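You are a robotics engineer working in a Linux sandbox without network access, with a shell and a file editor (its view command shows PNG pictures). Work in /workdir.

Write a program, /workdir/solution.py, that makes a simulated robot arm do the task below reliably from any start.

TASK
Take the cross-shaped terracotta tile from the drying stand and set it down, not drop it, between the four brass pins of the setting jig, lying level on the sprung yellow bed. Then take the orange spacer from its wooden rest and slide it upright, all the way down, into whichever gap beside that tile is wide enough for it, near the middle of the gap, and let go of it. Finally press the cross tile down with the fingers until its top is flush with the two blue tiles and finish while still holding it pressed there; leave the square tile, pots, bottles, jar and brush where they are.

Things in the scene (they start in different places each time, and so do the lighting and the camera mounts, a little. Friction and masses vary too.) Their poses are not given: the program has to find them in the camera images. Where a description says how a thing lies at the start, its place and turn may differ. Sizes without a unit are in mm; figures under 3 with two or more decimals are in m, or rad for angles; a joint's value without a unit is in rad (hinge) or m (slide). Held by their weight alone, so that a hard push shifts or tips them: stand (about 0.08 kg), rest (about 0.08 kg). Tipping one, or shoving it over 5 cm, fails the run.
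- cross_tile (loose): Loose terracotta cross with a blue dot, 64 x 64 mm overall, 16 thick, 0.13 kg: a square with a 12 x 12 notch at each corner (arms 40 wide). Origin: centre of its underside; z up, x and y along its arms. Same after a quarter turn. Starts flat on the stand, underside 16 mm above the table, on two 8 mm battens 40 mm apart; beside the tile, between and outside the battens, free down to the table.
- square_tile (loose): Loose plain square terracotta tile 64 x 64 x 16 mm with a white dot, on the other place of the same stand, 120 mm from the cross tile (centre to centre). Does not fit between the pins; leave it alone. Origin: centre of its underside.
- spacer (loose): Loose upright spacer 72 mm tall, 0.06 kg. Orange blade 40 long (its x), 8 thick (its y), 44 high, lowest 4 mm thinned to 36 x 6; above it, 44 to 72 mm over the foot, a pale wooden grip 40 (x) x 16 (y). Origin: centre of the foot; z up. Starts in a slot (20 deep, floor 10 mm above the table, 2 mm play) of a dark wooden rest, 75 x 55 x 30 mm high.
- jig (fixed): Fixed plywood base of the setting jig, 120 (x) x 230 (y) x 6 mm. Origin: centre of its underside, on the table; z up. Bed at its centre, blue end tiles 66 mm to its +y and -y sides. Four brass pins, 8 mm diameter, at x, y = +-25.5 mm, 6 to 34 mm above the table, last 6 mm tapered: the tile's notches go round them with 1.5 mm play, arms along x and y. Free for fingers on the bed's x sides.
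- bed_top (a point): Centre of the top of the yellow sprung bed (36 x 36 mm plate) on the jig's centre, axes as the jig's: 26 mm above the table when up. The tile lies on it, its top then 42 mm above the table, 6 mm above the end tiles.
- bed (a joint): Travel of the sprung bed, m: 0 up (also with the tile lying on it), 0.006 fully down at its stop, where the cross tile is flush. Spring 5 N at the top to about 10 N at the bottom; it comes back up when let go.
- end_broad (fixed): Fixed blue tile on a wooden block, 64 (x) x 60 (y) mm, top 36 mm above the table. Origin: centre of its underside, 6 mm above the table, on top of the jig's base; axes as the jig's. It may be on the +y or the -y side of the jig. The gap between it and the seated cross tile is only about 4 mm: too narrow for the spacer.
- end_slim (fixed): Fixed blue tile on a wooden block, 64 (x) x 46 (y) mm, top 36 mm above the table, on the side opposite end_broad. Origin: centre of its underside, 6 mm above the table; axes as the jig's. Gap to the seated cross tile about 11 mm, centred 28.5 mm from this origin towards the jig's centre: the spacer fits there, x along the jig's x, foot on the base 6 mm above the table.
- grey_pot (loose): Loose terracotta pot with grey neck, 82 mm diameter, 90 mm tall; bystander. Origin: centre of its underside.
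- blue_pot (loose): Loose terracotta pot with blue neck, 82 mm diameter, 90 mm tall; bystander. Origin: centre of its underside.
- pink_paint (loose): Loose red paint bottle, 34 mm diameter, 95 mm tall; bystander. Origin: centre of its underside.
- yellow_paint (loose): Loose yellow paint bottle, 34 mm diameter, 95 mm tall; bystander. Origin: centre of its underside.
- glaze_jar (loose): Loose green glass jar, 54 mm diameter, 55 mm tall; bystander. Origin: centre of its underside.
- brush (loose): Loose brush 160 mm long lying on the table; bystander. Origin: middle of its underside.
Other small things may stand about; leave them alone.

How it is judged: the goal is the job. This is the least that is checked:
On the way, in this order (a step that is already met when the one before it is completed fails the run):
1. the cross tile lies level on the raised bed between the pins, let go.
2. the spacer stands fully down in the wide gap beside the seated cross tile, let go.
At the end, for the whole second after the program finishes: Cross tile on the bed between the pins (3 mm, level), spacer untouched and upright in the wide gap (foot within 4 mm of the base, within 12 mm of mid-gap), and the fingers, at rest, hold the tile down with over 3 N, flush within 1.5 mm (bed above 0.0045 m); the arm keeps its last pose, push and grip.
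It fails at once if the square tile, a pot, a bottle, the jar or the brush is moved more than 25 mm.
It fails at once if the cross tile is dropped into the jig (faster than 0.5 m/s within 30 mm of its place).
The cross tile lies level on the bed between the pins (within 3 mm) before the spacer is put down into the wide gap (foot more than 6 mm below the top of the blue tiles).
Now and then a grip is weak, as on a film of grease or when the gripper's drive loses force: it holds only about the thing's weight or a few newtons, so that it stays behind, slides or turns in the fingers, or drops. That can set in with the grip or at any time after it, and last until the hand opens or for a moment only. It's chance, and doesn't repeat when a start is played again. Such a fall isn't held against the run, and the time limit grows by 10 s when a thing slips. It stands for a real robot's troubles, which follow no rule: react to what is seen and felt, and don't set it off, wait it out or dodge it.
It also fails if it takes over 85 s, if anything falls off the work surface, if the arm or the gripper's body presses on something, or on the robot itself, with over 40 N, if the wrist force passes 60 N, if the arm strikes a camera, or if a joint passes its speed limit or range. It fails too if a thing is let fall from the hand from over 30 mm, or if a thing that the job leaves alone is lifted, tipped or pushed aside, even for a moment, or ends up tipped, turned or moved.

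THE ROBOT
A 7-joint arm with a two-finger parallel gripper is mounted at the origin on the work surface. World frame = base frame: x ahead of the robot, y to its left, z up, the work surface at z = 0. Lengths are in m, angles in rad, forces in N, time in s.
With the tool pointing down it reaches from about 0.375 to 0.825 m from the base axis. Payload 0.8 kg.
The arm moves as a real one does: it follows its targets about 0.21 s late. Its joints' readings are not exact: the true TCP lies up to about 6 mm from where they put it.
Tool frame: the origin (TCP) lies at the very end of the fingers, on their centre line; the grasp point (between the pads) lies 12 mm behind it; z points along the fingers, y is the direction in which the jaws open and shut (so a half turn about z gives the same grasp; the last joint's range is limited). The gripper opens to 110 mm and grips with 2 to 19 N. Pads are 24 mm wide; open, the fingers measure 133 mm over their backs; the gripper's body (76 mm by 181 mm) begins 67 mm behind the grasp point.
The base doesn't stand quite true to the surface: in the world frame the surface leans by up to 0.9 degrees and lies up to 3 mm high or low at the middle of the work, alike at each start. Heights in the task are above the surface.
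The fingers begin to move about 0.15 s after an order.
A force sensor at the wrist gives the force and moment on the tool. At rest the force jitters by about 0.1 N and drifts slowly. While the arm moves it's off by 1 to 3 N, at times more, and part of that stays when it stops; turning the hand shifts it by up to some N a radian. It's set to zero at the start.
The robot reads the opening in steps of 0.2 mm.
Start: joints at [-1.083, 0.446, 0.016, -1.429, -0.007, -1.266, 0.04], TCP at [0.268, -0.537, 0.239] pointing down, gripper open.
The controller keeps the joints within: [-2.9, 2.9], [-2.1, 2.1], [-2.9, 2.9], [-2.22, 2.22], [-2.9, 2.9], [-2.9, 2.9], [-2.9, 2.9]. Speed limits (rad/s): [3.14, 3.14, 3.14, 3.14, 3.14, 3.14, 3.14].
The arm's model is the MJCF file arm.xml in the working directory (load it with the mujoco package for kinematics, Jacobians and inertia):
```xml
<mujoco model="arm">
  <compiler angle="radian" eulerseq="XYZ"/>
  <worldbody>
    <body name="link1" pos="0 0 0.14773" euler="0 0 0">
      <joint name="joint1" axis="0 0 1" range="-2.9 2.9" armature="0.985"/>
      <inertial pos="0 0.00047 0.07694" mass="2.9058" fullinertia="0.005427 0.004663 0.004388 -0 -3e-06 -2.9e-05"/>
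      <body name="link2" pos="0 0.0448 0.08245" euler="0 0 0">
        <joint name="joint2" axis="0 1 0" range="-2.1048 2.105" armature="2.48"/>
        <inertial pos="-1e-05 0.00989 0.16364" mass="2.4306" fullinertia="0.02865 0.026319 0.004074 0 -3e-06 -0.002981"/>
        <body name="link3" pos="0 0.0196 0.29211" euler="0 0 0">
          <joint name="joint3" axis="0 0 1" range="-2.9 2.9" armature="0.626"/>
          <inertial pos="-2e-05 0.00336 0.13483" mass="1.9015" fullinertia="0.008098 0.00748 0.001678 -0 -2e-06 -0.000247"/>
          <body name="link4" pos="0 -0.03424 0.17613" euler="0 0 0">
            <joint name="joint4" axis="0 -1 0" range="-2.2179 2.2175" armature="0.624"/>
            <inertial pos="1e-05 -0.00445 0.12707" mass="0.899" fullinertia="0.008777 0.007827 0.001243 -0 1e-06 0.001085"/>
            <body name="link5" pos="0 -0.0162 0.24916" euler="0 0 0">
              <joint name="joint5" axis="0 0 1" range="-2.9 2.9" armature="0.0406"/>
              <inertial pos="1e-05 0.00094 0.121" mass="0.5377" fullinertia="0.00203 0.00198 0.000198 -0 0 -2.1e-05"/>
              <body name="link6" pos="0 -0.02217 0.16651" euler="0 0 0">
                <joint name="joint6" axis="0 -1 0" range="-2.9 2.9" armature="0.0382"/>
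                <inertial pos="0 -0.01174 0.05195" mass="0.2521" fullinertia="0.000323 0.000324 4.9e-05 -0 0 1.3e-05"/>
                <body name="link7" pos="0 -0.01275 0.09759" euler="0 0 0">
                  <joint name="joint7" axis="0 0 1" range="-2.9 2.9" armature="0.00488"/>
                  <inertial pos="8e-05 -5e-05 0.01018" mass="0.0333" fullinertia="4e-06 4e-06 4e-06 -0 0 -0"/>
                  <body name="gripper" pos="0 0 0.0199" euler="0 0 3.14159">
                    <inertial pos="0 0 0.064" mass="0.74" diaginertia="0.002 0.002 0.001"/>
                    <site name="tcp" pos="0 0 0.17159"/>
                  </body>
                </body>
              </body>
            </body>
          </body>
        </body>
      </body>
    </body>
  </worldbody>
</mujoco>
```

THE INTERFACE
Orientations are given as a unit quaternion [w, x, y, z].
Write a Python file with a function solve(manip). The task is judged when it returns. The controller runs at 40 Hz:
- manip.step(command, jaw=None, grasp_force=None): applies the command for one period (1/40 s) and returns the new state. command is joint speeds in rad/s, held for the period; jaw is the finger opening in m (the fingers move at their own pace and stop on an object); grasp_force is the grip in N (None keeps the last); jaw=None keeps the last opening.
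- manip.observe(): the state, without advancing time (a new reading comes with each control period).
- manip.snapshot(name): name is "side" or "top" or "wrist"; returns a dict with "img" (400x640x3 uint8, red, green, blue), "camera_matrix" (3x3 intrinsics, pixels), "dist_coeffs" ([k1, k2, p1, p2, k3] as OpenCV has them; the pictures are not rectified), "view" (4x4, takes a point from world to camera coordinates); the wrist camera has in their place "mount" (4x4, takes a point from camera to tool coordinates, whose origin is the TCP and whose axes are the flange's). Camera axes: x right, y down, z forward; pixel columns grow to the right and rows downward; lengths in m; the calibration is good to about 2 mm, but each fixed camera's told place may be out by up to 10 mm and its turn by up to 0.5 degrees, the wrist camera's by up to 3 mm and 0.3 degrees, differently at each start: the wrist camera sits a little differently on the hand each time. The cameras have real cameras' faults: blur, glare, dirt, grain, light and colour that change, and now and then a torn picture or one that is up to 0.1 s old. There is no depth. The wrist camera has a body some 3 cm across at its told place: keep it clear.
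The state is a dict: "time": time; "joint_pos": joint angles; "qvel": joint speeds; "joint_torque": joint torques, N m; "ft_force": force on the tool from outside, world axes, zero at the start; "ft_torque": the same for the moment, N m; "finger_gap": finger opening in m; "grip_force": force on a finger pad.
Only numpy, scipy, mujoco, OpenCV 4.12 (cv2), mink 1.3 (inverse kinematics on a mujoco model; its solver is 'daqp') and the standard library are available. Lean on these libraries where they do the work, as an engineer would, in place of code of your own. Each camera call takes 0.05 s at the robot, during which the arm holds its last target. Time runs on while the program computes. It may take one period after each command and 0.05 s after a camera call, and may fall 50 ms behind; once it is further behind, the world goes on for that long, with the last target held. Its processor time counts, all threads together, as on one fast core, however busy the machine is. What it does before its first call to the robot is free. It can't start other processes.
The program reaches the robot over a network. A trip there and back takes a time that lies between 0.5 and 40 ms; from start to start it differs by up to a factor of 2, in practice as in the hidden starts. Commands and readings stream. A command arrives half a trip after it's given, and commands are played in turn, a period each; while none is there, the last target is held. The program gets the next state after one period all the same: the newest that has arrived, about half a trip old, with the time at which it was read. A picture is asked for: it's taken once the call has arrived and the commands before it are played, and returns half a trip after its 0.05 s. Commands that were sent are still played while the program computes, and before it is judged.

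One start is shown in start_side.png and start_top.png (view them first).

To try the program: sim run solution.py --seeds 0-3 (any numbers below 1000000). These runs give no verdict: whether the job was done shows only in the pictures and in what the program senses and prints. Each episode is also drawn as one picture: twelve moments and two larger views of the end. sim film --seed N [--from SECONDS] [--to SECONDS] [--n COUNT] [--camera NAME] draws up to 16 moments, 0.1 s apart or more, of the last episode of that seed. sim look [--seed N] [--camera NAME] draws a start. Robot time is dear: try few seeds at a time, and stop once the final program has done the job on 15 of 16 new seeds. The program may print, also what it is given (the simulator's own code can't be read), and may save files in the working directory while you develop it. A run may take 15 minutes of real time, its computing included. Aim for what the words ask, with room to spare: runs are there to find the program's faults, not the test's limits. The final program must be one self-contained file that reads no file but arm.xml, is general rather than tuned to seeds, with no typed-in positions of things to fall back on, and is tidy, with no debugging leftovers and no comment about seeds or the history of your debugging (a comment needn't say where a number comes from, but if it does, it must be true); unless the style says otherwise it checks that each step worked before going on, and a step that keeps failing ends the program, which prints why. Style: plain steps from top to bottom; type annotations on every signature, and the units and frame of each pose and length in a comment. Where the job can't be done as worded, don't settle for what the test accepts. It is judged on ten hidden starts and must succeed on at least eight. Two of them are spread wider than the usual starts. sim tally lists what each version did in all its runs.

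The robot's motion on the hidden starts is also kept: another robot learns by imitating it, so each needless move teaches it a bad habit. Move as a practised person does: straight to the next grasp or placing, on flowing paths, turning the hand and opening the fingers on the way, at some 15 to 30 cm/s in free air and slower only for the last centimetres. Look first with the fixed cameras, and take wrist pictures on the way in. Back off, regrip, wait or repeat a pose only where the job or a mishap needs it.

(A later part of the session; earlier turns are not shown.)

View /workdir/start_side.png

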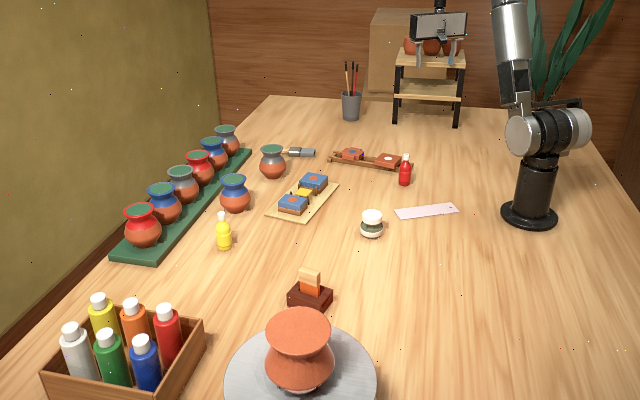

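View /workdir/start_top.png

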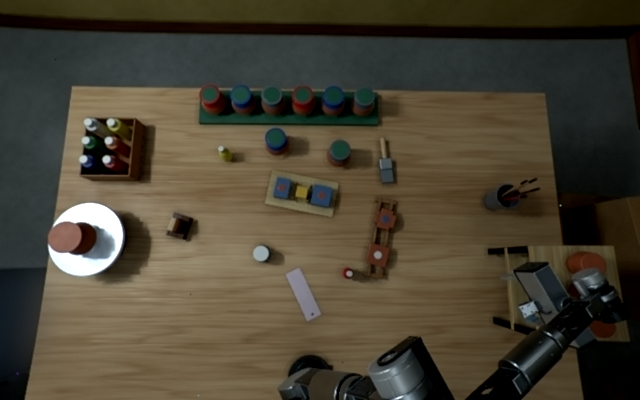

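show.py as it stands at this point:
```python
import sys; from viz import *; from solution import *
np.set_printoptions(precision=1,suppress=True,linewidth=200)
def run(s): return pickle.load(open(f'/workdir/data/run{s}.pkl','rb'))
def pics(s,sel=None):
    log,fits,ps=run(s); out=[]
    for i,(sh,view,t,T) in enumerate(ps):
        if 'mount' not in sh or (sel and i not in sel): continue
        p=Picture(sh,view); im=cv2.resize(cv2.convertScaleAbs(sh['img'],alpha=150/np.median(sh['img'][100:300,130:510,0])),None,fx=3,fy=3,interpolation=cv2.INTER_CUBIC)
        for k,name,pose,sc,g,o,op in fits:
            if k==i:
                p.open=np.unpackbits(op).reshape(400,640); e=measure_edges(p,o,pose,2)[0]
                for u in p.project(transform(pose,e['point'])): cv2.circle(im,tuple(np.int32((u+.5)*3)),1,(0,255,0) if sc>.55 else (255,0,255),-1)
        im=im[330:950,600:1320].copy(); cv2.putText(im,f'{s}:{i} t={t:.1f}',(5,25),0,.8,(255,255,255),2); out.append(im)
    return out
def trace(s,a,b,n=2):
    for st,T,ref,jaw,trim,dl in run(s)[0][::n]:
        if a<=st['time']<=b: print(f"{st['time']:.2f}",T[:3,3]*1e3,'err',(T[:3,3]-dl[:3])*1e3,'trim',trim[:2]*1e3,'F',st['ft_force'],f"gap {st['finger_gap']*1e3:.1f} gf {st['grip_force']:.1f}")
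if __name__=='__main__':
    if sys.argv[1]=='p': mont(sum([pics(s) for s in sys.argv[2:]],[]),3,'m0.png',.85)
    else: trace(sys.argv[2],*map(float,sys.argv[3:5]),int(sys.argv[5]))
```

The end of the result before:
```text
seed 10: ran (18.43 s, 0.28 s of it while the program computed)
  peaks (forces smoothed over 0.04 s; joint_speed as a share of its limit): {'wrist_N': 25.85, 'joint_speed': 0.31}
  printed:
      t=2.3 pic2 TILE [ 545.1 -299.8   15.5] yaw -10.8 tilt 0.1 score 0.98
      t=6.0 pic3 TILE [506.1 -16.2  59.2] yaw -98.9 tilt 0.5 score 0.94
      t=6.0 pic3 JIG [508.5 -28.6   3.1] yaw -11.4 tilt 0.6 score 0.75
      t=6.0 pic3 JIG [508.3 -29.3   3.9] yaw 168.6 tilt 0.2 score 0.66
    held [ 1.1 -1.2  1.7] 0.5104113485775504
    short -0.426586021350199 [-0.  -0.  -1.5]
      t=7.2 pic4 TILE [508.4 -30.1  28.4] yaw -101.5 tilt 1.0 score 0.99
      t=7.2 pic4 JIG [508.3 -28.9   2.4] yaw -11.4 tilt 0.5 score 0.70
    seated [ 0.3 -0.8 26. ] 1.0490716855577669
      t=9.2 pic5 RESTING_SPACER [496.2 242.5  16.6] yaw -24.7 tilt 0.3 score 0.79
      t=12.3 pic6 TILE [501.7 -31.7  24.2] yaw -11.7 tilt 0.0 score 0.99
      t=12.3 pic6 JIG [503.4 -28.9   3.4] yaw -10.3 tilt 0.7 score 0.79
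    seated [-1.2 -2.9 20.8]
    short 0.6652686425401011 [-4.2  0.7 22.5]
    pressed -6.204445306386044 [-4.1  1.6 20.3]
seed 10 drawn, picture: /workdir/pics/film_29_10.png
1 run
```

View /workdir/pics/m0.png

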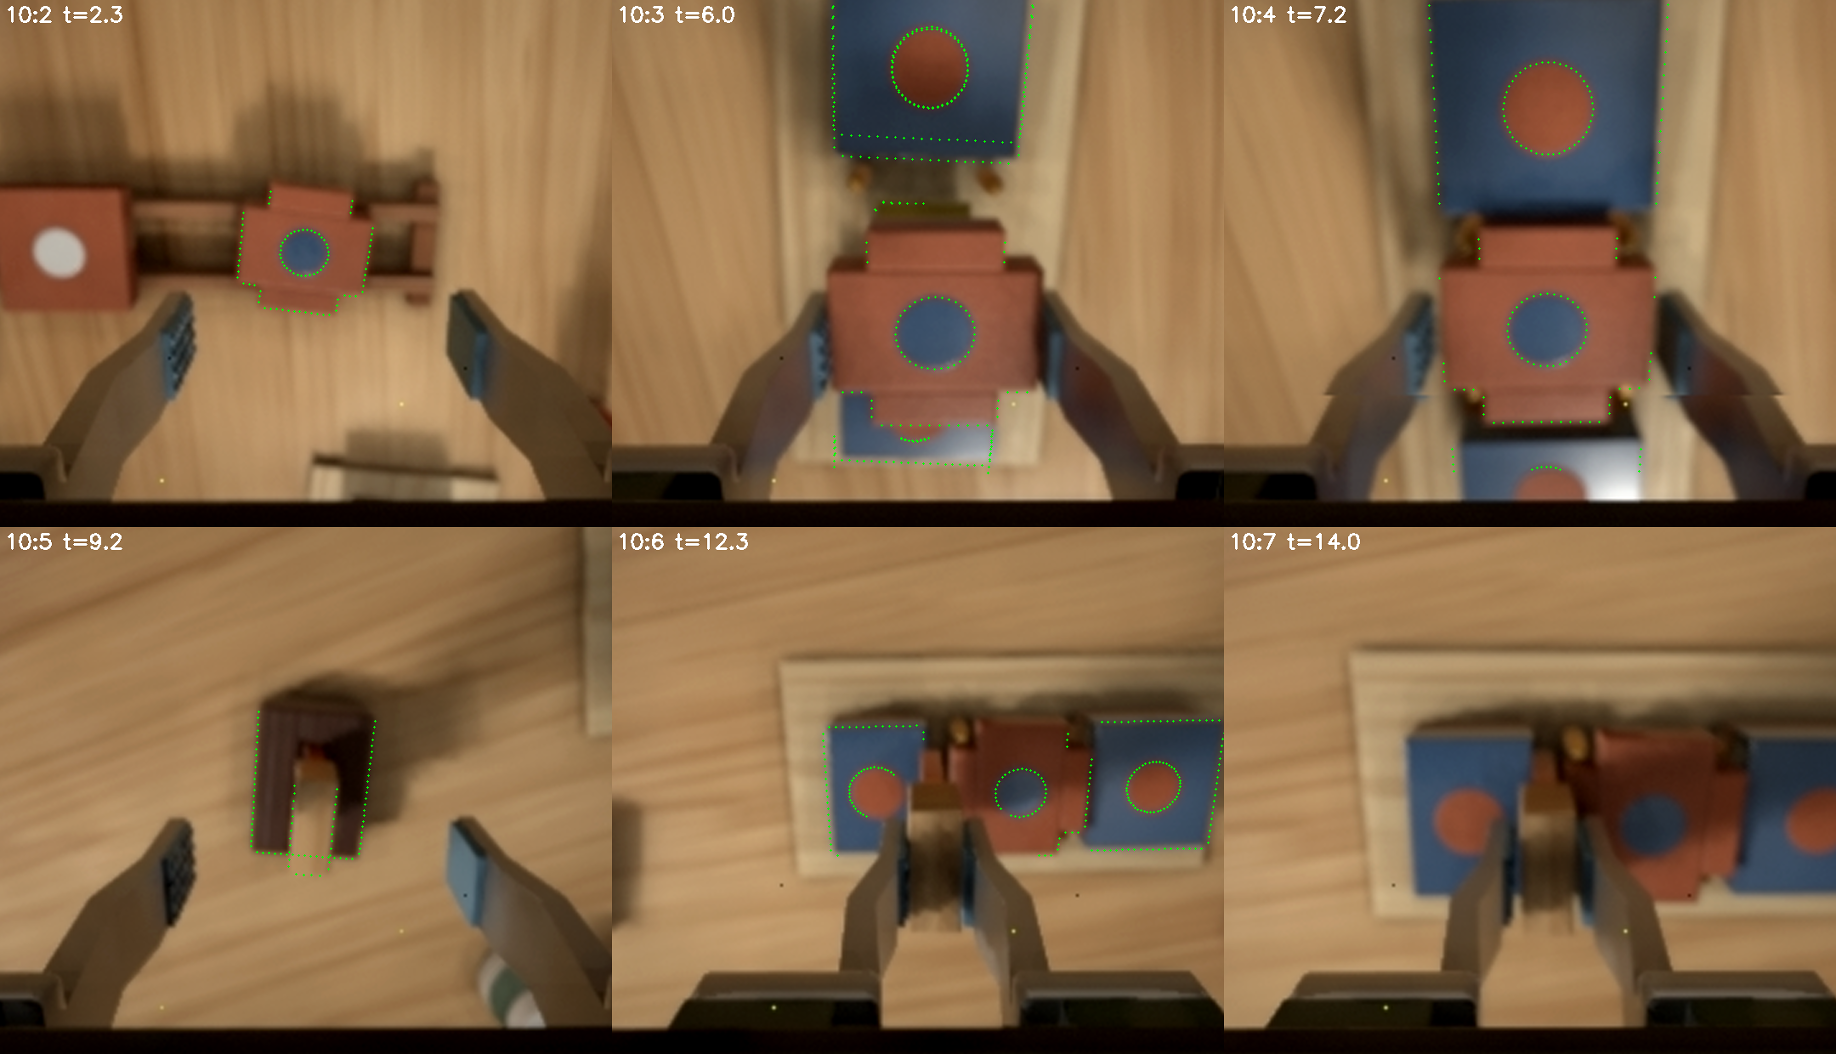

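```bash
cd /workdir; python show.py t 10 1.8 7.4 3; echo; python show.py t 10 9.2 18 2
```

View /workdir/pics/film_29_10.png

```text
1.83 [ 499.4 -341.5  151.1] err [6.7 0.1 2.8] trim [0. 0.] F [-0.3 -0.3 -0.4] gap 84.0 gf 0.0
1.91 [ 511.9 -327.9  138.5] err [4.5 1.  1.5] trim [0. 0.] F [ 0.5  0.9 -1.1] gap 84.0 gf 0.0
1.98 [ 522.1 -316.7  128.2] err [2.4 1.4 0.7] trim [0. 0.] F [-0.2  1.4 -0.3] gap 84.0 gf 0.0
2.06 [ 530.  -309.3  121.6] err [1.4 1.1 1. ] trim [0.1 0.1] F [ 1.1  1.1 -0.9] gap 84.0 gf 0.0
2.13 [ 534.5 -305.3  118.1] err [0.7 0.6 1.4] trim [0.2 0.2] F [ 0.8  0.7 -0.6] gap 84.0 gf 0.0
2.21 [ 536.2 -304.1  117. ] err [0.4 0.1 1.8] trim [0.2 0.3] F [ 0.  -0.3  0.2] gap 84.0 gf 0.0
2.33 [ 536.6 -304.3  116.8] err [ 0.6 -0.3  1.8] trim [0.2 0.3] F [-0.1 -0.2  0.3] gap 84.0 gf 0.0
2.41 [ 536.6 -304.3  116.7] err [ 0.6 -0.3  1.7] trim [0.1 0.3] F [-0.1 -0.2  0.2] gap 84.0 gf 0.0
2.48 [ 537.  -304.2  116.1] err [ 0.8 -0.3  1.2] trim [-0.   0.4] F [ 0.1 -0.3  0.8] gap 84.0 gf 0.0
2.56 [ 539.2 -303.2  114.2] err [1.5 0.  0.7] trim [-0.   0.3] F [-0.4 -0.5  1.3] gap 84.0 gf 0.0
2.63 [ 542.8 -301.6  109.6] err [1.8 0.1 0.1] trim [-0.   0.2] F [ 0.4 -0.2  0.1] gap 84.0 gf 0.0
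2.71 [ 546.2 -300.9  102.1] err [ 2.3 -0.6 -0.1] trim [-0.   0.2] F [-0.1  0.3  0.1] gap 84.0 gf 0.0
2.78 [ 549.5 -302.1   92.8] err [ 4.5 -2.3  1.1] trim [-0.   0.1] F [-0.  -0.1  0.4] gap 84.0 gf 0.0
2.86 [ 550.  -302.5   80. ] err [ 4.9 -2.7  1. ] trim [-0.   0.1] F [ 0.5 -0.1  0.5] gap 84.0 gf 0.0
2.93 [ 549.8 -302.3   66. ] err [ 4.7 -2.5  0.5] trim [-0.   0.1] F [-0. -0.  0.] gap 84.0 gf 0.0
3.01 [ 549.6 -302.2   52.4] err [ 4.5 -2.4  0.3] trim [-0.  0.] F [ 0.4  0.4 -0.6] gap 84.0 gf 0.0
3.08 [ 549.2 -302.    40.1] err [ 4.2 -2.3  0.4] trim [-0.  0.] F [ 0.5 -0.2 -0.9] gap 84.0 gf 0.0
3.16 [ 548.2 -301.5   30.1] err [ 3.1 -1.7  0.3] trim [-0.7  0.4] F [-0.7 -0.6 -0.6] gap 84.0 gf 0.0
3.23 [ 547.  -300.9   23.4] err [ 1.9 -1.1  0.3] trim [-1.2  0.7] F [ 0.2 -0.4 -0.6] gap 84.0 gf 0.0
3.31 [ 546.  -300.4   20.2] err [ 0.9 -0.6  0.6] trim [-1.5  0.9] F [-0.1  0.2 -0.5] gap 84.0 gf 0.0
3.38 [ 545.3 -300.1   19.4] err [ 0.3 -0.3  0.8] trim [-1.7  1. ] F [0.  0.6 0.4] gap 84.0 gf 0.0
3.46 [ 544.8 -299.8   18.9] err [-0.3  0.   0.3] trim [-1.7  1. ] F [-0.   0.2  0.3] gap 84.0 gf 0.0
3.53 [ 544.3 -299.5   18.5] err [-0.8  0.3 -0. ] trim [-1.6  1. ] F [ 0.   0.4 -0. ] gap 78.3 gf 0.0
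3.61 [ 543.9 -299.3   18.3] err [-1.1  0.5 -0.3] trim [-1.4  0.9] F [-0.   0.3 -0.2] gap 68.6 gf 0.0
3.68 [ 543.9 -299.3   18.2] err [-1.2  0.5 -0.3] trim [-1.2  0.8] F [0.5 0.1 0.7] gap 64.0 gf 19.0
3.76 [ 543.9 -299.3   18.2] err [-1.2  0.5 -0.3] trim [-1.   0.7] F [0.6 0.2 0.8] gap 64.0 gf 19.0
3.83 [ 543.9 -299.3   18.2] err [-1.2  0.5 -0.3] trim [-0.7  0.7] F [ 0.5 -0.3  0.2] gap 63.8 gf 19.0
3.91 [ 543.2 -298.8   18.7] err [-1.9  1.  -0.6] trim [-0.5  0.5] F [ 0.2 -0.2 -2.2] gap 63.8 gf 19.0
3.98 [ 541.3 -297.8   22.8] err [-3.8  2.  -0.9] trim [-0.4  0.3] F [ 0.9  0.5 -2.8] gap 63.8 gf 19.0
4.06 [ 539.8 -297.1   33.4] err [-5.3  2.7 -0.4] trim [-0.3  0.3] F [-0.3  0.4 -3.2] gap 63.8 gf 19.0
4.13 [ 540.4 -297.6   50.4] err [-4.7  2.2  0.8] trim [-0.2  0.2] F [ 0.6  1.5 -2.9] gap 63.8 gf 19.0
4.21 [ 541.4 -298.3   70.7] err [-3.7  1.5  1.6] trim [-0.2  0.1] F [-0.6  1.1 -1.6] gap 63.8 gf 19.0
4.28 [ 542.3 -298.7   90.3] err [-2.8  1.   1.7] trim [-0.1  0.1] F [-0.4  0.1 -0.7] gap 63.8 gf 19.0
4.36 [ 542.8 -297.   105.8] err [-2.1  1.1  1.4] trim [-0.1  0.1] F [-0.4 -1.4 -1.5] gap 63.8 gf 19.0
4.43 [ 543.8 -291.7  116.4] err [-0.3  1.3  1.7] trim [-0.1  0.1] F [ 0.1 -1.6 -0.6] gap 63.8 gf 19.0
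4.51 [ 544.7 -281.5  122.2] err [2.1 1.5 2.9] trim [-0.  0.] F [-0.8 -1.8 -0.4] gap 63.8 gf 19.0
4.58 [ 542.4 -265.3  122.5] err [1.9 3.  2.5] trim [-0.  0.] F [ 0.  -1.7 -1.3] gap 63.8 gf 19.0
4.66 [ 539.2 -245.9  121.7] err [1.4 4.  1.7] trim [-0.  0.] F [-0.5 -1.  -1.2] gap 63.8 gf 19.0
4.73 [ 536.3 -225.4  121.5] err [1.3 4.4 1.5] trim [-0.  0.] F [ 0.1 -0.6 -2.1] gap 63.8 gf 19.0
4.81 [ 533.4 -205.1  121.6] err [1.4 4.7 1.6] trim [-0.  0.] F [ 0.1 -0.4 -1. ] gap 63.8 gf 19.0
4.88 [ 530.6 -184.9  121.6] err [1.4 4.9 1.6] trim [-0.  0.] F [-0.5  1.4 -1.9] gap 63.8 gf 19.0
4.96 [ 527.7 -164.8  121.6] err [1.5 4.9 1.6] trim [-0.  0.] F [ 0.7 -0.1 -1.9] gap 63.8 gf 19.0
5.03 [ 524.8 -144.8  121.6] err [1.4 4.9 1.6] trim [-0.  0.] F [-1.5 -2.  -1.4] gap 63.8 gf 19.0
5.11 [ 521.8 -124.7  121.6] err [1.4 4.9 1.6] trim [-0.  0.] F [-0.1 -1.1 -2.8] gap 63.8 gf 19.0
5.18 [ 518.9 -104.7  121.6] err [1.4 4.9 1.6] trim [-0.  0.] F [-1.1  0.7 -2.4] gap 63.8 gf 19.0
5.26 [516.  -84.7 121.6] err [1.4 4.9 1.6] trim [-0.  0.] F [-0.5 -0.2 -1.8] gap 63.8 gf 19.0
5.33 [513.1 -64.8 121.5] err [1.3 4.7 1.5] trim [-0.  0.] F [ 0.8 -0.6 -1.5] gap 63.8 gf 19.0
5.41 [510.3 -46.6 121.5] err [1.3 4.1 1.5] trim [-0.  0.] F [ 0.7  1.2 -2.5] gap 63.8 gf 19.0
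5.48 [508.3 -31.8 121.1] err [1.5 3.3 1.2] trim [-0.  0.] F [-0.3  0.8 -1. ] gap 63.8 gf 19.0
5.56 [507.6 -21.9 118.1] err [2.4 2.4 0.8] trim [-0.  0.] F [-1.   0.7 -0.3] gap 63.8 gf 19.0
5.63 [507.8 -16.6 109.2] err [3.5 1.6 1.1] trim [-0.  0.] F [-0.1  1.  -0.1] gap 63.8 gf 19.0
5.71 [507.5 -14.9  93.6] err [3.5 1.2 1. ] trim [-0.  0.] F [ 1.   0.2 -1.2] gap 63.8 gf 19.0
5.78 [506.4 -14.8  77. ] err [2.4 1.2 1.1] trim [-0.2 -0.1] F [ 0.3  0.3 -3.1] gap 63.8 gf 19.0
5.86 [505.1 -14.7  65.7] err [1.1 1.3 1.6] trim [-0.5 -0.3] F [ 0.8  0.2 -2.9] gap 63.8 gf 19.0
5.93 [504.6 -14.7  61.3] err [0.6 1.3 1.9] trim [-0.7 -0.6] F [ 0.1  0.7 -1.9] gap 63.8 gf 19.0
6.06 [505.1 -14.8  60.9] err [1.1 1.2 1.9] trim [-0.8 -0.8] F [ 0.2  0.3 -1.4] gap 63.8 gf 19.0
6.13 [505.1 -14.9  60.9] err [1.1 1.1 1.9] trim [-1. -1.] F [ 0.4  0.1 -1.5] gap 63.8 gf 19.0
6.21 [505.2 -15.8  60. ] err [1.2 0.4 1.3] trim [-0.9 -0.9] F [-0.6  0.6 -1.3] gap 63.8 gf 19.0
6.28 [506.2 -19.1  56. ] err [ 1.3 -0.3  0.5] trim [-0.6 -0.6] F [ 0.2 -0.8 -1.3] gap 63.8 gf 19.0
6.36 [506.9 -23.9  48.9] err [ 0.6 -0.4 -0.1] trim [-0.8 -0.8] F [ 0.3  0.3 -2.6] gap 63.8 gf 19.0
6.43 [507.2 -27.2  42.9] err [-0.1 -0.5 -0.3] trim [-0.8 -1. ] F [-0.3 -0.7 -1.5] gap 63.8 gf 19.0
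6.51 [507.2 -28.2  39.8] err [-0.3 -1.  -0.6] trim [-0.7 -0.9] F [-0.  -0.3 -1.4] gap 63.8 gf 19.0
6.58 [507.4 -28.4  37.8] err [-0.1 -1.2 -0.4] trim [-0.7 -0.7] F [-0.2  0.3 -1.5] gap 63.8 gf 19.0
6.66 [507.6 -28.3  35.6] err [ 0.1 -1.1 -0. ] trim [-0.7 -0.5] F [ 0.2 -0.4 -1.9] gap 63.8 gf 19.0
6.73 [507.5 -28.4  33.3] err [ 0.  -1.1  0.1] trim [-0.7 -0.3] F [-0.3 -0.1 -1.5] gap 63.8 gf 19.0
6.81 [507.4 -28.4  31.5] err [-0.1 -1.2  0.2] trim [-0.7 -0. ] F [-0.   0.  -1.3] gap 63.8 gf 19.0
6.88 [507.3 -28.4  30.6] err [-0.2 -1.2  0.4] trim [-0.6  0.2] F [-0.1  0.2 -1.6] gap 63.8 gf 19.0
6.96 [507.4 -28.4  30.3] err [-0.1 -1.2  0.5] trim [-0.6  0.4] F [ 0.1  0.1 -1.7] gap 63.8 gf 19.0
7.03 [507.4 -28.4  30.3] err [-0.1 -1.2  0.5] trim [-0.6  0.6] F [-0.2 -0.  -1.6] gap 63.8 gf 19.0
7.11 [507.5 -28.4  30.4] err [-0.  -1.2  0.6] trim [-0.6  0.8] F [-0.1 -0.1 -0.1] gap 64.9 gf 0.0
7.18 [507.5 -28.1  30.3] err [-0.  -0.9  0.6] trim [-0.6  1. ] F [ 0.1  0.2 -0.2] gap 72.7 gf 0.0
7.31 [507.5 -27.3  30.3] err [ 0.  -0.   0.6] trim [-0.6  1.1] F [ 0.1 -0.1  0.2] gap 83.1 gf 0.0
7.38 [507.5 -26.9  30.3] err [0.  0.4 0.5] trim [-0.5  1. ] F [0.2 0.2 0.3] gap 83.8 gf 0.0

9.21 [500.2 236.8 115.6] err [0.2 0.8 0.6] trim [1.  1.4] F [-0.4 -0.7 -0.3] gap 84.0 gf 0.0
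9.31 [500.8 237.3 115.7] err [0.8 1.3 0.7] trim [0.9 1.3] F [-0.3 -0.7 -0.7] gap 84.0 gf 0.0
9.36 [500.9 237.4 115.7] err [0.9 1.4 0.7] trim [0.8 1.2] F [-0.2 -0.7 -0.5] gap 84.0 gf 0.0
9.41 [501.  237.5 115.6] err [1.  1.5 0.6] trim [0.7 1. ] F [-0.2 -0.7 -0.4] gap 84.0 gf 0.0
9.46 [501.  237.7 115.1] err [1.1 1.5 0.3] trim [0.6 0.8] F [-0.5 -1.2 -0.6] gap 83.1 gf 0.0
9.51 [501.9 239.2 113.7] err [2.3 2.4 0.5] trim [0.5 0.6] F [-0.4 -1.1  0. ] gap 78.3 gf 0.0
9.56 [503.  241.8 111. ] err [4.3 3.5 1.2] trim [0.4 0.5] F [-0.4  0.3  0.5] gap 72.0 gf 0.0
9.61 [503.2 244.1 105.7] err [5.6 4.  1.6] trim [0.3 0.4] F [-0.3  0.7  0.7] gap 65.1 gf 0.0
9.66 [502.7 245.4  98.1] err [5.9 3.8 1.5] trim [0.2 0.3] F [0.2 0.7 0.7] gap 58.1 gf 0.0
9.71 [501.9 245.6  89.6] err [5.6 3.3 1.4] trim [0.2 0.3] F [-0.6 -0.3 -0.1] gap 51.1 gf 0.0
9.76 [501.2 245.3  81.5] err [5.  2.8 1.4] trim [-0.5 -0.1] F [-0.2 -0.6 -0.2] gap 44.0 gf 0.0
9.81 [500.4 244.9  75. ] err [4.1 2.4 1.3] trim [-1.1 -0.4] F [-1.1 -0.4 -0.4] gap 40.1 gf 0.0
9.86 [499.2 244.4  70.5] err [3.  1.8 1.2] trim [-1.6 -0.7] F [-1.  -0.  -0.2] gap 38.7 gf 0.0
9.91 [498.1 243.8  68.3] err [1.9 1.3 1.1] trim [-1.9 -0.9] F [-0.1 -0.5 -0.6] gap 38.3 gf 0.0
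9.96 [497.4 243.3  67.5] err [1.2 0.8 0.9] trim [-2.  -1.1] F [-0.3 -0.3  0.3] gap 38.1 gf 0.0
10.01 [496.7 242.9  66.8] err [0.5 0.4 0.3] trim [-2.  -1.2] F [-0.7 -0.  -0.1] gap 38.1 gf 0.0
10.06 [496.1 242.5  66.3] err [-0.2 -0.1 -0.2] trim [-2.  -1.2] F [-0.5 -0.3  0.1] gap 35.0 gf 0.0
10.11 [495.5 242.1  65.9] err [-0.7 -0.4 -0.6] trim [-2.  -1.2] F [-0.8 -0.5 -0.1] gap 29.2 gf 0.0
10.16 [495.1 241.9  65.6] err [-1.1 -0.6 -0.9] trim [-1.9 -1.1] F [-0.3 -0.2 -0.1] gap 22.6 gf 0.0
10.21 [494.9 241.8  65.6] err [-1.3 -0.8 -0.9] trim [-1.7 -1. ] F [-0.2  0.7 -0.6] gap 15.9 gf 15.1
10.26 [494.8 241.7  65.7] err [-1.5 -0.8 -0.8] trim [-1.5 -0.9] F [-0.1 -0.3 -0.7] gap 15.9 gf 18.9
10.31 [494.7 241.7  65.9] err [-1.5 -0.8 -0.6] trim [-1.4 -0.8] F [-0.3 -0.  -0.9] gap 15.9 gf 18.9
10.36 [494.8 241.7  66.2] err [-1.4 -0.8 -0.4] trim [-1.2 -0.7] F [-0.2  0.1 -1.1] gap 15.9 gf 18.9
10.41 [494.9 241.7  66.5] err [-1.3 -0.8 -0.1] trim [-1.  -0.6] F [ 0.4  0.2 -1.3] gap 15.9 gf 18.9
10.46 [494.2 241.3  67.6] err [-2.  -1.2  0.2] trim [-0.8 -0.5] F [ 0.6 -0.7 -2. ] gap 15.9 gf 18.9
10.51 [492.7 240.5  70. ] err [-3.5 -2.   0.2] trim [-0.6 -0.4] F [ 0.1 -1.1 -1.9] gap 15.9 gf 18.9
10.56 [491.4 239.7  75.1] err [-4.8 -2.8  0.2] trim [-0.5 -0.3] F [-0.4 -1.6 -2. ] gap 15.9 gf 18.9
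10.61 [491.4 239.6  83.4] err [-4.8 -2.9  0.9] trim [-0.4 -0.3] F [-0.1 -0.9 -2.2] gap 15.9 gf 18.9
10.66 [491.9 239.8  94.5] err [-4.4 -2.8  1.6] trim [-0.3 -0.2] F [ 0.1 -0.9 -1.1] gap 15.9 gf 18.9
10.71 [492.6 240.  107.4] err [-3.7 -2.5  2.2] trim [-0.3 -0.2] F [-0.5 -1.4 -1. ] gap 15.9 gf 18.9
10.76 [493.3 240.3 121. ] err [-2.9 -2.2  2.4] trim [-0.2 -0.1] F [-1.4 -1.6  0.5] gap 15.9 gf 18.9
10.81 [494.  240.6 134. ] err [-2.2 -1.9  2.4] trim [-0.2 -0.1] F [ 0.1 -0.7  1. ] gap 15.9 gf 18.9
10.86 [494.4 240.6 145.4] err [-1.8 -1.4  2.1] trim [-0.1 -0.1] F [-0.9  0.3 -1.2] gap 15.9 gf 18.9
10.91 [494.6 239.5 154.3] err [-1.8 -0.8  1.7] trim [-0.1 -0.1] F [-0.4  1.3 -0.1] gap 15.9 gf 18.9
10.96 [495.  236.1 160.4] err [-1.7 -0.8  1.2] trim [-0.1 -0.1] F [ 0.3  1.3 -0.6] gap 15.9 gf 18.9
11.01 [496.4 230.6 164.3] err [-0.8 -0.8  1.3] trim [-0.1 -0. ] F [-0.7  1.1 -1.4] gap 15.9 gf 18.9
11.06 [499.2 223.2 167.1] err [ 1.4 -0.4  2.4] trim [-0.1 -0. ] F [-0.   0.9 -0.7] gap 15.9 gf 18.9
11.11 [500.6 213.  168. ] err [ 2.  -0.7  3. ] trim [-0.1 -0. ] F [-0.6  0.3  0.8] gap 15.9 gf 18.9
11.16 [501.8 200.8 167.9] err [ 2.1 -1.1  2.9] trim [-0. -0.] F [-0.2  0.  -0.4] gap 15.9 gf 18.9
11.21 [502.8 187.5 167.6] err [ 2.1 -1.5  2.6] trim [-0. -0.] F [-0.3  0.4 -1.3] gap 15.9 gf 18.9
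11.26 [504.  173.9 167.4] err [ 2.1 -1.7  2.4] trim [-0. -0.] F [ 0.4 -0.2 -0.9] gap 15.9 gf 18.9
11.31 [505.2 160.2 167.3] err [ 2.3 -1.9  2.3] trim [-0. -0.] F [ 0.2 -1.3 -0.6] gap 15.9 gf 18.9
11.36 [506.4 146.5 167.3] err [ 2.4 -2.1  2.3] trim [-0. -0.] F [-0.6 -1.1 -0.3] gap 15.9 gf 18.9
11.41 [507.7 133.  167.3] err [ 2.4 -2.2  2.3] trim [-0. -0.] F [-0.4  0.2 -0.3] gap 15.9 gf 18.9
11.46 [508.9 119.4 167.3] err [ 2.5 -2.3  2.3] trim [-0. -0.] F [ 0.   0.3 -1.1] gap 15.9 gf 18.9
11.51 [510.1 105.9 167.3] err [ 2.6 -2.4  2.3] trim [-0. -0.] F [ 0.2  0.2 -1.3] gap 15.9 gf 18.9
11.56 [511.3  92.4 167.3] err [ 2.7 -2.5  2.3] trim [-0. -0.] F [-0.4  0.3 -0.6] gap 15.9 gf 18.9
11.61 [512.5  78.9 167.3] err [ 2.7 -2.5  2.3] trim [-0. -0.] F [ 0.9 -0.6  0.3] gap 15.9 gf 18.9
11.66 [513.6  65.4 167.3] err [ 2.8 -2.5  2.3] trim [-0. -0.] F [-0.1  0.2 -1.4] gap 15.9 gf 18.9
11.71 [514.7  52.4 167.2] err [ 2.8 -2.2  2.2] trim [-0. -0.] F [-0.8 -0.6 -0.7] gap 15.9 gf 18.9
11.76 [515.7  40.5 167.2] err [ 2.7 -1.8  2.2] trim [-0. -0.] F [-0.7 -0.6 -0.7] gap 15.9 gf 18.9
11.81 [516.6  30.2 167.2] err [ 2.7 -1.3  2.2] trim [-0. -0.] F [-0.5 -0.9 -0.6] gap 15.9 gf 18.9
11.86 [517.7  22.  166.9] err [ 3.  -0.7  2.4] trim [-0. -0.] F [-0.7 -1.   0.6] gap 15.9 gf 18.9
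11.91 [518.8  16.  164.9] err [ 3.6 -0.1  2.9] trim [-0. -0.] F [-0.6 -0.9  0.6] gap 15.9 gf 18.9
11.96 [519.8  12.2 159.3] err [4.2 0.5 2.8] trim [-0. -0.] F [ 0.9 -1.3  0.3] gap 15.9 gf 18.9
12.01 [520.   10.2 150.2] err [4.2 0.9 2.4] trim [-0. -0.] F [ 0.4 -0.4 -0.7] gap 15.9 gf 18.9
12.06 [519.7   9.5 139.3] err [3.8 1.2 2.1] trim [-0. -0.] F [-0.2 -0.3 -1.1] gap 15.9 gf 18.9
12.11 [518.9   9.5 128.7] err [3.  1.3 2.2] trim [-0.2 -0.1] F [ 0.3  0.1 -1.2] gap 15.9 gf 18.9
12.16 [518.    9.4 120.3] err [2.1 1.3 2.5] trim [-0.6 -0.2] F [ 1.  -0.9 -1.4] gap 15.9 gf 18.9
12.21 [517.3   9.4 114.9] err [1.5 1.3 2.7] trim [-0.8 -0.4] F [ 0.5 -1.4 -1.4] gap 15.9 gf 18.9
12.26 [516.9   9.4 112.3] err [1.  1.3 2.7] trim [-1.  -0.6] F [ 0.1 -0.6 -1.2] gap 15.9 gf 18.9
12.31 [516.8   9.3 111.6] err [1.  1.1 2.5] trim [-1.1 -0.7] F [-0.3 -0.9 -1.2] gap 15.9 gf 18.9
12.41 [516.8   8.7 111.4] err [0.9 0.5 2.3] trim [-1.2 -0.8] F [ 0.1 -0.8 -0.2] gap 15.9 gf 18.9
12.46 [516.5   8.4 111.1] err [0.6 0.2 2. ] trim [-1.3 -0.9] F [-0.2 -0.7 -0.3] gap 15.9 gf 18.9
12.51 [516.2   8.1 110.9] err [ 0.3 -0.1  1.8] trim [-1.4 -0.9] F [-0.4 -0.8 -0.1] gap 15.9 gf 18.9
12.56 [515.8   7.7 110.2] err [ 0.1 -0.4  1.3] trim [-1.4 -0.9] F [-0.4 -0.4 -0.3] gap 15.9 gf 18.9
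12.61 [514.8   7.3 108.6] err [-0.1 -0.6  1. ] trim [-1.5 -0.9] F [ 0.1  0.  -0.4] gap 15.9 gf 18.9
12.66 [513.    6.7 105.9] err [-0.3 -0.8  0.7] trim [-1.6 -0.8] F [ 0.3 -0.6 -0.9] gap 15.9 gf 18.9
12.71 [510.7   6.2 102.7] err [-0.8 -0.8  0.5] trim [-1.6 -0.7] F [ 0.1 -0.5 -0.3] gap 15.9 gf 18.9
12.76 [509.    5.9  99.9] err [-1.3 -0.8  0.3] trim [-1.6 -0.6] F [-0.2 -0.5 -0.2] gap 15.9 gf 18.9
12.81 [508.3   5.8  97.9] err [-1.5 -0.8  0.1] trim [-1.4 -0.5] F [ 0.4 -0.4 -0.6] gap 15.9 gf 18.9
12.86 [508.5   5.8  96.4] err [-1.4 -0.8 -0.1] trim [-1.3 -0.4] F [-0.  -0.7 -0.3] gap 15.9 gf 18.9
12.91 [508.9   5.8  94.8] err [-1.  -0.8 -0.1] trim [-1.1 -0.3] F [ 0.8 -0.5  0.1] gap 15.9 gf 18.9
12.96 [509.2   5.8  92.9] err [-0.7 -0.8 -0.1] trim [-1.  -0.3] F [ 0.4 -0.3  0.1] gap 15.9 gf 18.9
13.01 [509.3   5.7  90.7] err [-0.5 -0.8 -0.1] trim [-0.9 -0.1] F [ 0.2 -0.  -0.8] gap 15.9 gf 18.9
13.06 [509.4   5.7  88.4] err [-0.5 -0.8 -0.2] trim [-0.8 -0. ] F [ 0.1  0.3 -0.8] gap 15.9 gf 18.9
13.11 [509.4   5.7  86.1] err [-0.4 -0.8 -0.3] trim [-0.8  0.1] F [-0.2 -0.2 -0.4] gap 15.9 gf 18.9
13.16 [509.5   5.7  83.8] err [-0.4 -0.9 -0.4] trim [-0.7  0.2] F [-0.3  0.2 -0.7] gap 15.9 gf 18.9
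13.21 [509.6   5.7  81.5] err [-0.3 -0.9 -0.4] trim [-0.7  0.3] F [-0.6 -0.2 -0.2] gap 15.9 gf 18.9
13.26 [509.6   5.7  79.2] err [-0.2 -0.9 -0.4] trim [-0.7  0.4] F [ 0.6  0.  -1.1] gap 15.9 gf 18.9
13.31 [509.7   5.7  77. ] err [-0.2 -0.9 -0.4] trim [-0.6  0.5] F [-0.  -0.2 -0.6] gap 15.9 gf 18.9
13.36 [509.7   5.7  74.7] err [-0.1 -0.9 -0.4] trim [-0.6  0.6] F [-0.1 -0.1 -0.8] gap 15.9 gf 18.9
13.41 [509.8   5.7  72.5] err [-0.1 -0.9 -0.4] trim [-0.6  0.7] F [-0.1 -0.3 -0.4] gap 15.9 gf 18.9
13.46 [509.8   5.7  70.3] err [-0.  -0.9 -0.4] trim [-0.6  0.8] F [ 0.3 -0.5 -0.4] gap 15.9 gf 18.9
13.51 [509.9   5.8  68. ] err [ 0.  -0.8 -0.4] trim [-0.6  0.9] F [-0.2 -0.2 -0.3] gap 15.9 gf 18.9
13.56 [509.9   6.   65.8] err [ 0.  -0.6 -0.4] trim [-0.6  1. ] F [ 0.2 -0.2 -0.5] gap 15.9 gf 18.9
13.61 [509.9   6.3  63.5] err [ 0.  -0.3 -0.4] trim [-0.6  1.1] F [-0.2 -0.6 -0.5] gap 15.9 gf 18.9
13.66 [509.9   6.6  61.3] err [ 0.   0.  -0.3] trim [-0.6  1.1] F [-0.  -0.4 -0.6] gap 15.9 gf 18.9
13.71 [509.9   6.8  60.1] err [0.1 0.2 0.5] trim [-0.6  1.1] F [-4.2  0.7 22.5] gap 15.9 gf 19.0
13.76 [510.1   7.   60. ] err [ 0.2  0.4 -0. ] trim [-0.6  1.1] F [-7.2  0.5 25.7] gap 15.9 gf 19.0
13.81 [510.   7.  60.] err [ 0.2  0.4 -0.1] trim [-0.6  1. ] F [-7.5  0.6 25.3] gap 15.9 gf 19.0
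13.86 [510.   7.  60.] err [ 0.2  0.4 -0.1] trim [-0.7  1. ] F [-7.4  0.4 24.9] gap 15.9 gf 19.0
13.91 [510.5   7.1  59.4] err [ 0.7  0.5 -0.7] trim [-0.7  0.9] F [ 1.2 -0.3  1. ] gap 19.1 gf 0.0
13.96 [510.4   7.1  59.4] err [ 0.6  0.5 -0.7] trim [-0.8  0.8] F [ 0.5 -0.2  0.3] gap 24.6 gf 0.0
14.06 [509.8   7.1  59.4] err [-0.1  0.5 -0.7] trim [-0.8  0.8] F [-0.1 -0.4  0.2] gap 35.7 gf 0.0
14.11 [509.5   7.1  59.3] err [-0.3  0.5 -0.7] trim [-0.8  0.7] F [ 0.1 -0.2  0.2] gap 37.2 gf 0.0
14.16 [508.9   7.   59.4] err [-0.9  0.4 -0.8] trim [-0.7  0.6] F [ 0.2 -0.5 -0.3] gap 37.7 gf 0.0
14.21 [507.5   6.9  60.4] err [-2.4  0.3 -0.9] trim [-0.5  0.5] F [ 0.3 -0.5 -1.2] gap 37.9 gf 0.0
14.26 [505.3   6.8  63.9] err [-4.6  0.2 -1.2] trim [-0.4  0.4] F [-0.4  0.  -1.6] gap 37.9 gf 0.0
14.31 [504.    6.6  70.5] err [-5.8  0.  -1.2] trim [-0.4  0.3] F [-0.9  1.4  0.1] gap 37.9 gf 0.0
14.36 [504.4   6.6  79.1] err [-5.4  0.  -1.2] trim [-0.3  0.2] F [-0.8 -0.1  0.2] gap 37.9 gf 0.0
14.41 [505.5   6.6  87.6] err [-4.4  0.1 -1.3] trim [-0.2  0.2] F [-1.7  0.5  0.5] gap 37.9 gf 0.0
14.46 [506.3   5.2  94.2] err [-3.3 -0.  -1.3] trim [-0.2  0.2] F [ 0.1 -0.2 -0. ] gap 37.9 gf 0.0
14.51 [506.7   1.   98.1] err [-2.2 -0.4 -1.1] trim [-0.2  0.1] F [-0.2  0.9  0.5] gap 37.9 gf 0.0
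14.56 [506.9  -6.   99.5] err [-0.8 -0.8 -0.7] trim [-0.1  0.1] F [-0.7  1.1  0.8] gap 37.0 gf 0.0
14.61 [508.1 -14.4  99.2] err [ 1.9 -0.8  0.5] trim [-0.1  0.1] F [ 0.1 -0.1  0.1] gap 32.2 gf 0.0
14.66 [509.  -22.2  96. ] err [ 4.3 -0.5  1.6] trim [-0.1  0.1] F [ 0.1 -0.7  0.9] gap 25.9 gf 0.0
14.71 [508.6 -27.8  88.7] err [ 5.  -0.1  1.7] trim [-0.1  0.1] F [-0.4 -0.6  0.2] gap 19.2 gf 0.0
14.76 [507.7 -30.8  78.9] err [4.7 0.1 1.6] trim [-0.1  0. ] F [ 0.2 -0.8 -0.4] gap 12.2 gf 0.0
14.81 [506.7 -31.8  68.9] err [ 3.9 -0.   1.6] trim [-0.3  0. ] F [-1.   0.1 -2.3] gap 5.4 gf 0.0
14.86 [505.8 -32.   60.6] err [ 3.  -0.2  1.8] trim [-0.8  0. ] F [ 0.5 -0.1 -1.4] gap 1.9 gf 0.0
14.91 [505.1 -31.9  55. ] err [ 2.2 -0.1  1.9] trim [-1.1  0. ] F [ 0.1 -0.1 -1.6] gap 0.6 gf 0.0
14.96 [504.4 -32.   52.1] err [ 1.6 -0.1  1.9] trim [-1.4  0.1] F [-0.1  0.1 -0.5] gap 0.4 gf 0.0
15.01 [504.2 -32.1  51. ] err [ 1.3 -0.2  1.7] trim [-1.6  0.1] F [-0.1 -0.1 -0.4] gap 0.4 gf 0.0
15.06 [504.  -32.1  50.4] err [ 1.2 -0.2  1.7] trim [-1.7  0.1] F [-0.  0.  0.] gap 0.4 gf 0.0
15.11 [503.8 -32.1  49.6] err [ 0.9 -0.3  1.8] trim [-1.9  0.1] F [ 0.4 -0.1  0. ] gap 0.4 gf 0.0
15.16 [503.5 -32.2  48.6] err [ 0.6 -0.3  1.7] trim [-2.   0.2] F [ 0.3 -0.1 -0.2] gap 0.4 gf 0.0
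15.21 [503.  -32.2  47.4] err [ 0.1 -0.3  1.5] trim [-2.   0.2] F [-0.3 -0.  -0. ] gap 0.4 gf 0.0
15.26 [502.6 -32.2  46.2] err [-0.3 -0.3  1.2] trim [-2.   0.3] F [-0.7  0.2 -0.3] gap 0.4 gf 0.0
15.31 [502.4 -32.2  45. ] err [-0.4 -0.3  1.1] trim [-1.9  0.3] F [-0.7  0.3  3.3] gap 0.4 gf 1.7
15.36 [502.4 -32.2  44.2] err [-0.4 -0.3  1.3] trim [-1.9  0.3] F [-1.   0.1  4.2] gap 0.4 gf 2.0
15.41 [502.5 -32.2  43.3] err [-0.4 -0.3  1.3] trim [-1.8  0.4] F [-0.8  0.4  4.9] gap 0.4 gf 2.4
15.46 [502.5 -32.2  42.3] err [-0.4 -0.3  1.3] trim [-1.8  0.4] F [-1.2  0.6  5.7] gap 0.4 gf 2.8
15.51 [502.5 -32.2  41.2] err [-0.4 -0.3  1.3] trim [-1.7  0.5] F [-1.2  0.9  6.3] gap 0.4 gf 3.2
15.56 [502.5 -32.2  40.3] err [-0.4 -0.3  1.4] trim [-1.7  0.5] F [-1.5  0.5  6.9] gap 0.4 gf 3.5
15.61 [502.5 -32.2  39.4] err [-0.4 -0.3  1.5] trim [-1.6  0.5] F [-1.8  0.4  7.7] gap 0.4 gf 3.9
15.66 [502.5 -32.1  39.2] err [-0.3 -0.3  2.2] trim [-1.6  0.6] F [-4.5  1.7 20.7] gap 0.4 gf 10.5
15.71 [502.6 -32.1  39.2] err [-0.3 -0.3  2.2] trim [-1.6  0.6] F [-6.3  2.  22.1] gap 0.4 gf 11.1
15.76 [502.6 -32.1  39.2] err [-0.3 -0.3  2.2] trim [-1.5  0.7] F [-6.1  2.2 21.9] gap 0.4 gf 11.1
15.81 [502.6 -32.1  39.2] err [-0.3 -0.3  2.2] trim [-1.5  0.7] F [-6.1  1.9 21.8] gap 0.4 gf 11.1
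15.86 [502.6 -32.1  39.2] err [-0.3 -0.3  2.2] trim [-1.5  0.7] F [-6.3  2.  21.9] gap 0.4 gf 11.1
15.91 [502.6 -32.2  39.2] err [-0.3 -0.3  2.2] trim [-1.4  0.8] F [-6.   1.7 22. ] gap 0.4 gf 11.1
15.96 [502.6 -32.2  39.2] err [-0.3 -0.3  2.2] trim [-1.4  0.8] F [-5.6  1.9 21.6] gap 0.4 gf 10.9
16.01 [502.6 -32.1  39.2] err [-0.3 -0.3  2.2] trim [-1.3  0.8] F [-5.4  1.8 21.4] gap 0.4 gf 10.8
16.06 [502.6 -32.2  39.2] err [-0.3 -0.3  2.2] trim [-1.3  0.9] F [-5.3  1.9 21.4] gap 0.4 gf 10.7
16.11 [502.6 -32.1  39.2] err [-0.3 -0.3  2.2] trim [-1.3  0.9] F [-5.1  1.7 20.9] gap 0.4 gf 10.7
16.16 [502.6 -32.2  39.2] err [-0.3 -0.3  2.2] trim [-1.2  1. ] F [-5.2  1.9 21. ] gap 0.4 gf 10.7
16.21 [502.5 -32.2  39.2] err [-0.3 -0.3  2.2] trim [-1.2  1. ] F [-5.   1.8 20.9] gap 0.4 gf 10.6
16.26 [502.6 -32.2  39.2] err [-0.3 -0.3  2.2] trim [-1.2  1. ] F [-4.8  1.7 20.9] gap 0.4 gf 10.6
16.31 [502.6 -32.2  39.2] err [-0.3 -0.3  2.2] trim [-1.1  1.1] F [-5.   1.9 20.8] gap 0.4 gf 10.6
16.36 [502.5 -32.1  39.2] err [-0.3 -0.3  2.2] trim [-1.1  1.1] F [-4.9  1.7 20.7] gap 0.4 gf 10.5
16.41 [502.6 -32.1  39.2] err [-0.3 -0.3  2.2] trim [-1.   1.1] F [-4.9  1.9 20.5] gap 0.4 gf 10.5
16.46 [502.5 -32.1  39.2] err [-0.3 -0.3  2.2] trim [-1.   1.2] F [-5.   1.9 20.6] gap 0.4 gf 10.5
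16.51 [502.5 -32.1  39.2] err [-0.3 -0.3  2.2] trim [-1.   1.2] F [-4.8  1.8 20.4] gap 0.4 gf 10.5
16.56 [502.5 -32.2  39.2] err [-0.3 -0.3  2.2] trim [-0.9  1.3] F [-4.8  1.8 20.8] gap 0.4 gf 10.5
16.61 [502.6 -32.1  39.2] err [-0.3 -0.3  2.2] trim [-0.9  1.3] F [-4.7  2.  20.7] gap 0.4 gf 10.4
16.66 [502.5 -32.1  39.2] err [-0.3 -0.3  2.2] trim [-0.8  1.3] F [-4.6  1.7 20.6] gap 0.4 gf 10.4
16.71 [502.6 -32.2  39.2] err [-0.3 -0.3  2.2] trim [-0.8  1.4] F [-4.7  1.9 20.6] gap 0.4 gf 10.4
16.76 [502.5 -32.1  39.2] err [-0.3 -0.3  2.2] trim [-0.8  1.4] F [-4.3  1.8 20.7] gap 0.4 gf 10.4
16.81 [502.5 -32.1  39.2] err [-0.3 -0.3  2.2] trim [-0.7  1.5] F [-4.6  1.9 20.4] gap 0.4 gf 10.4
16.86 [502.5 -32.2  39.2] err [-0.3 -0.3  2.2] trim [-0.7  1.5] F [-4.5  1.8 20.4] gap 0.4 gf 10.3
16.91 [502.5 -32.2  39.2] err [-0.3 -0.3  2.2] trim [-0.6  1.5] F [-4.3  1.6 20.6] gap 0.4 gf 10.3
16.96 [502.5 -32.1  39.2] err [-0.3 -0.3  2.2] trim [-0.6  1.6] F [-4.3  1.5 20.4] gap 0.4 gf 10.3
17.01 [502.5 -32.2  39.2] err [-0.3 -0.3  2.2] trim [-0.6  1.6] F [-4.4  1.9 20.4] gap 0.4 gf 10.3
17.06 [502.5 -32.1  39.2] err [-0.3 -0.3  2.2] trim [-0.5  1.6] F [-4.3  1.8 20.5] gap 0.4 gf 10.3
17.11 [502.5 -32.1  39.2] err [-0.3 -0.3  2.2] trim [-0.5  1.7] F [-4.1  1.8 20.3] gap 0.4 gf 10.2
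```

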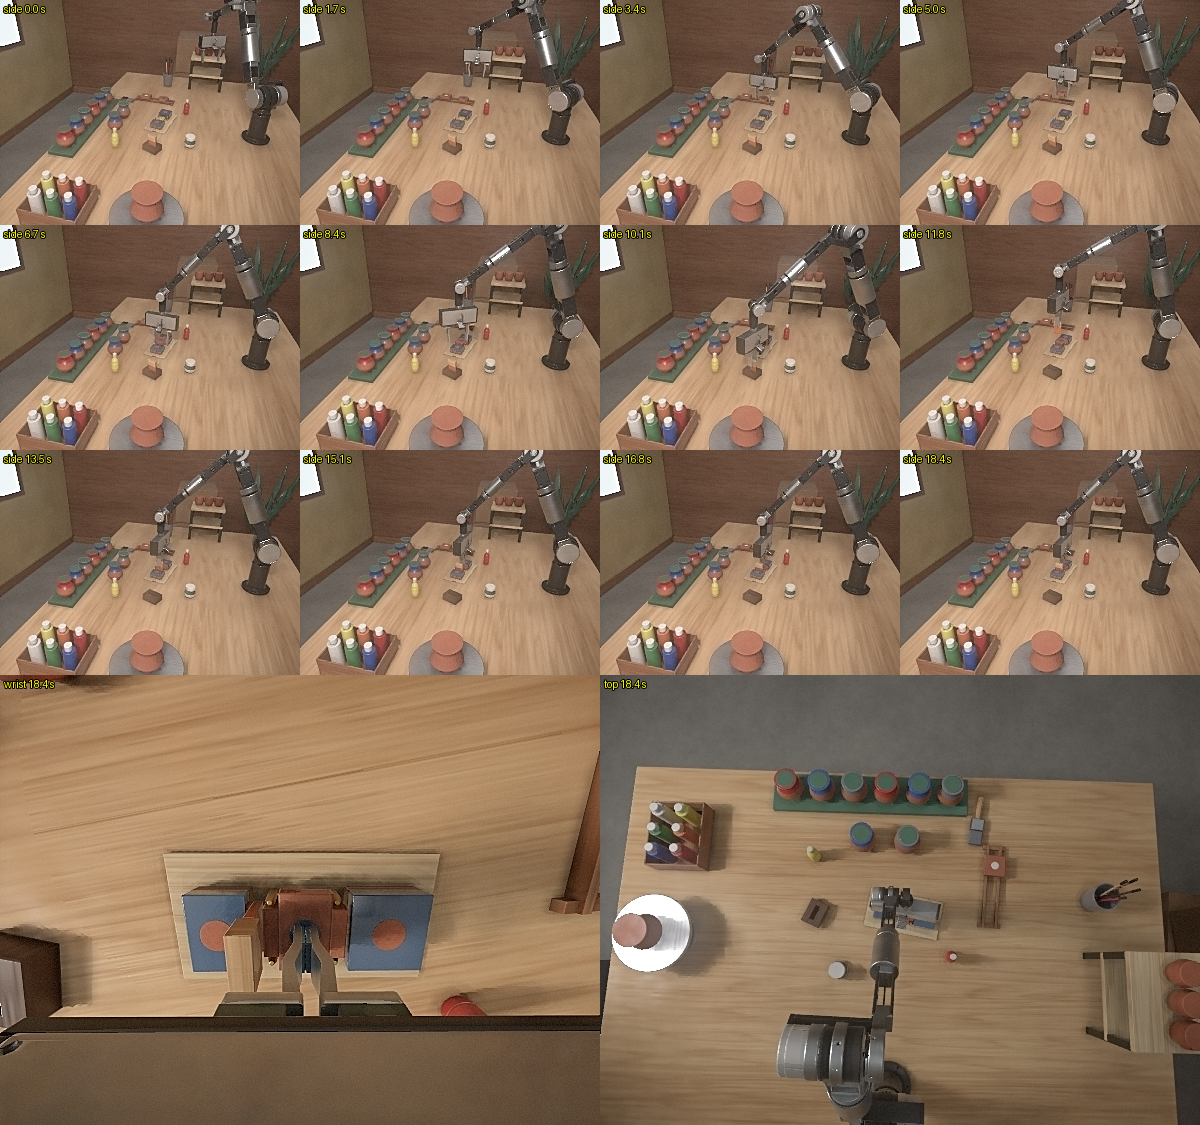

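```bash
cd /workdir; cat > idn.py <<'E'
import pickle,glob,numpy as np
from scipy.optimize import least_squares
np.set_printoptions(precision=4,suppress=True,linewidth=200)
for f in sorted(glob.glob('data/p1_*')):
    log=pickle.load(open(f,'rb'))[0]
    t=np.array([l[2]['time'] for l in log]); C=np.array([l[1] for l in log]); Q=np.array([l[2]['joint_pos'] for l in log])
    dt=.005; T=np.arange(t[0],t[-1],dt)
    from scipy.signal import lfilter
    for j in (0,1,3,5,6):
        def res(p):
            d,tau,fr,ti=p
            c=np.interp(T-d,t,C[:,j]); a=np.exp(-dt/tau); qf=lfilter([1-a],[1,-a],c-c[0])+c[0]
            q=np.interp(T,t,Q[:,j]); v=np.gradient(q,dt); 
            s=np.tanh(v/.01); b=np.exp(-dt/ti); hp=s-lfilter([1-b],[1,-b],s)
            return (np.interp(t,T,qf-fr*hp)-Q[:,j])[20:]*1e3
        r=least_squares(res,[.1,.1,.002,.5],bounds=([0,.01,-1,.05],[.3,.3,1,5]),x_scale=[.01,.01,.001,.1],diff_step=1e-3)
        print(j+1,r.x,'rms',r.fun.std(),'without',res(r.x*[1,1,0,1]).std())
E
python idn.py
```

```text
1 [0.1047 0.0937 0.0012 5.    ] rms 0.9512932915413133 without 1.1478135723299618
2 [0.1026 0.1029 0.0028 0.7135] rms 1.6073247799925818 without 2.3989638597055176
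4 [0.0985 0.1133 0.0035 0.8143] rms 2.003148077868633 without 3.051689570426845
6 [0.0863 0.1134 0.0007 0.4708] rms 0.5398242386498618 without 0.7013892462564367
7 [ 0.0866  0.1136 -0.0004  5.    ] rms 0.6556925485131568 without 0.7189114064011889
1 [0.1037 0.0953 0.0009 5.    ] rms 1.0146023332518086 without 1.1345724175493992
2 [0.1047 0.0966 0.0027 0.7394] rms 1.4131595707543982 without 2.1997899241635666
4 [0.0993 0.111  0.0034 1.3035] rms 2.2123798003540864 without 3.2208463611802154
6 [0.0861 0.1142 0.0007 0.4757] rms 0.5831755549486938 without 0.6978932591551954
7 [ 0.0868  0.1132 -0.0004  5.    ] rms 0.563562215654505 without 0.6291075210218096
```

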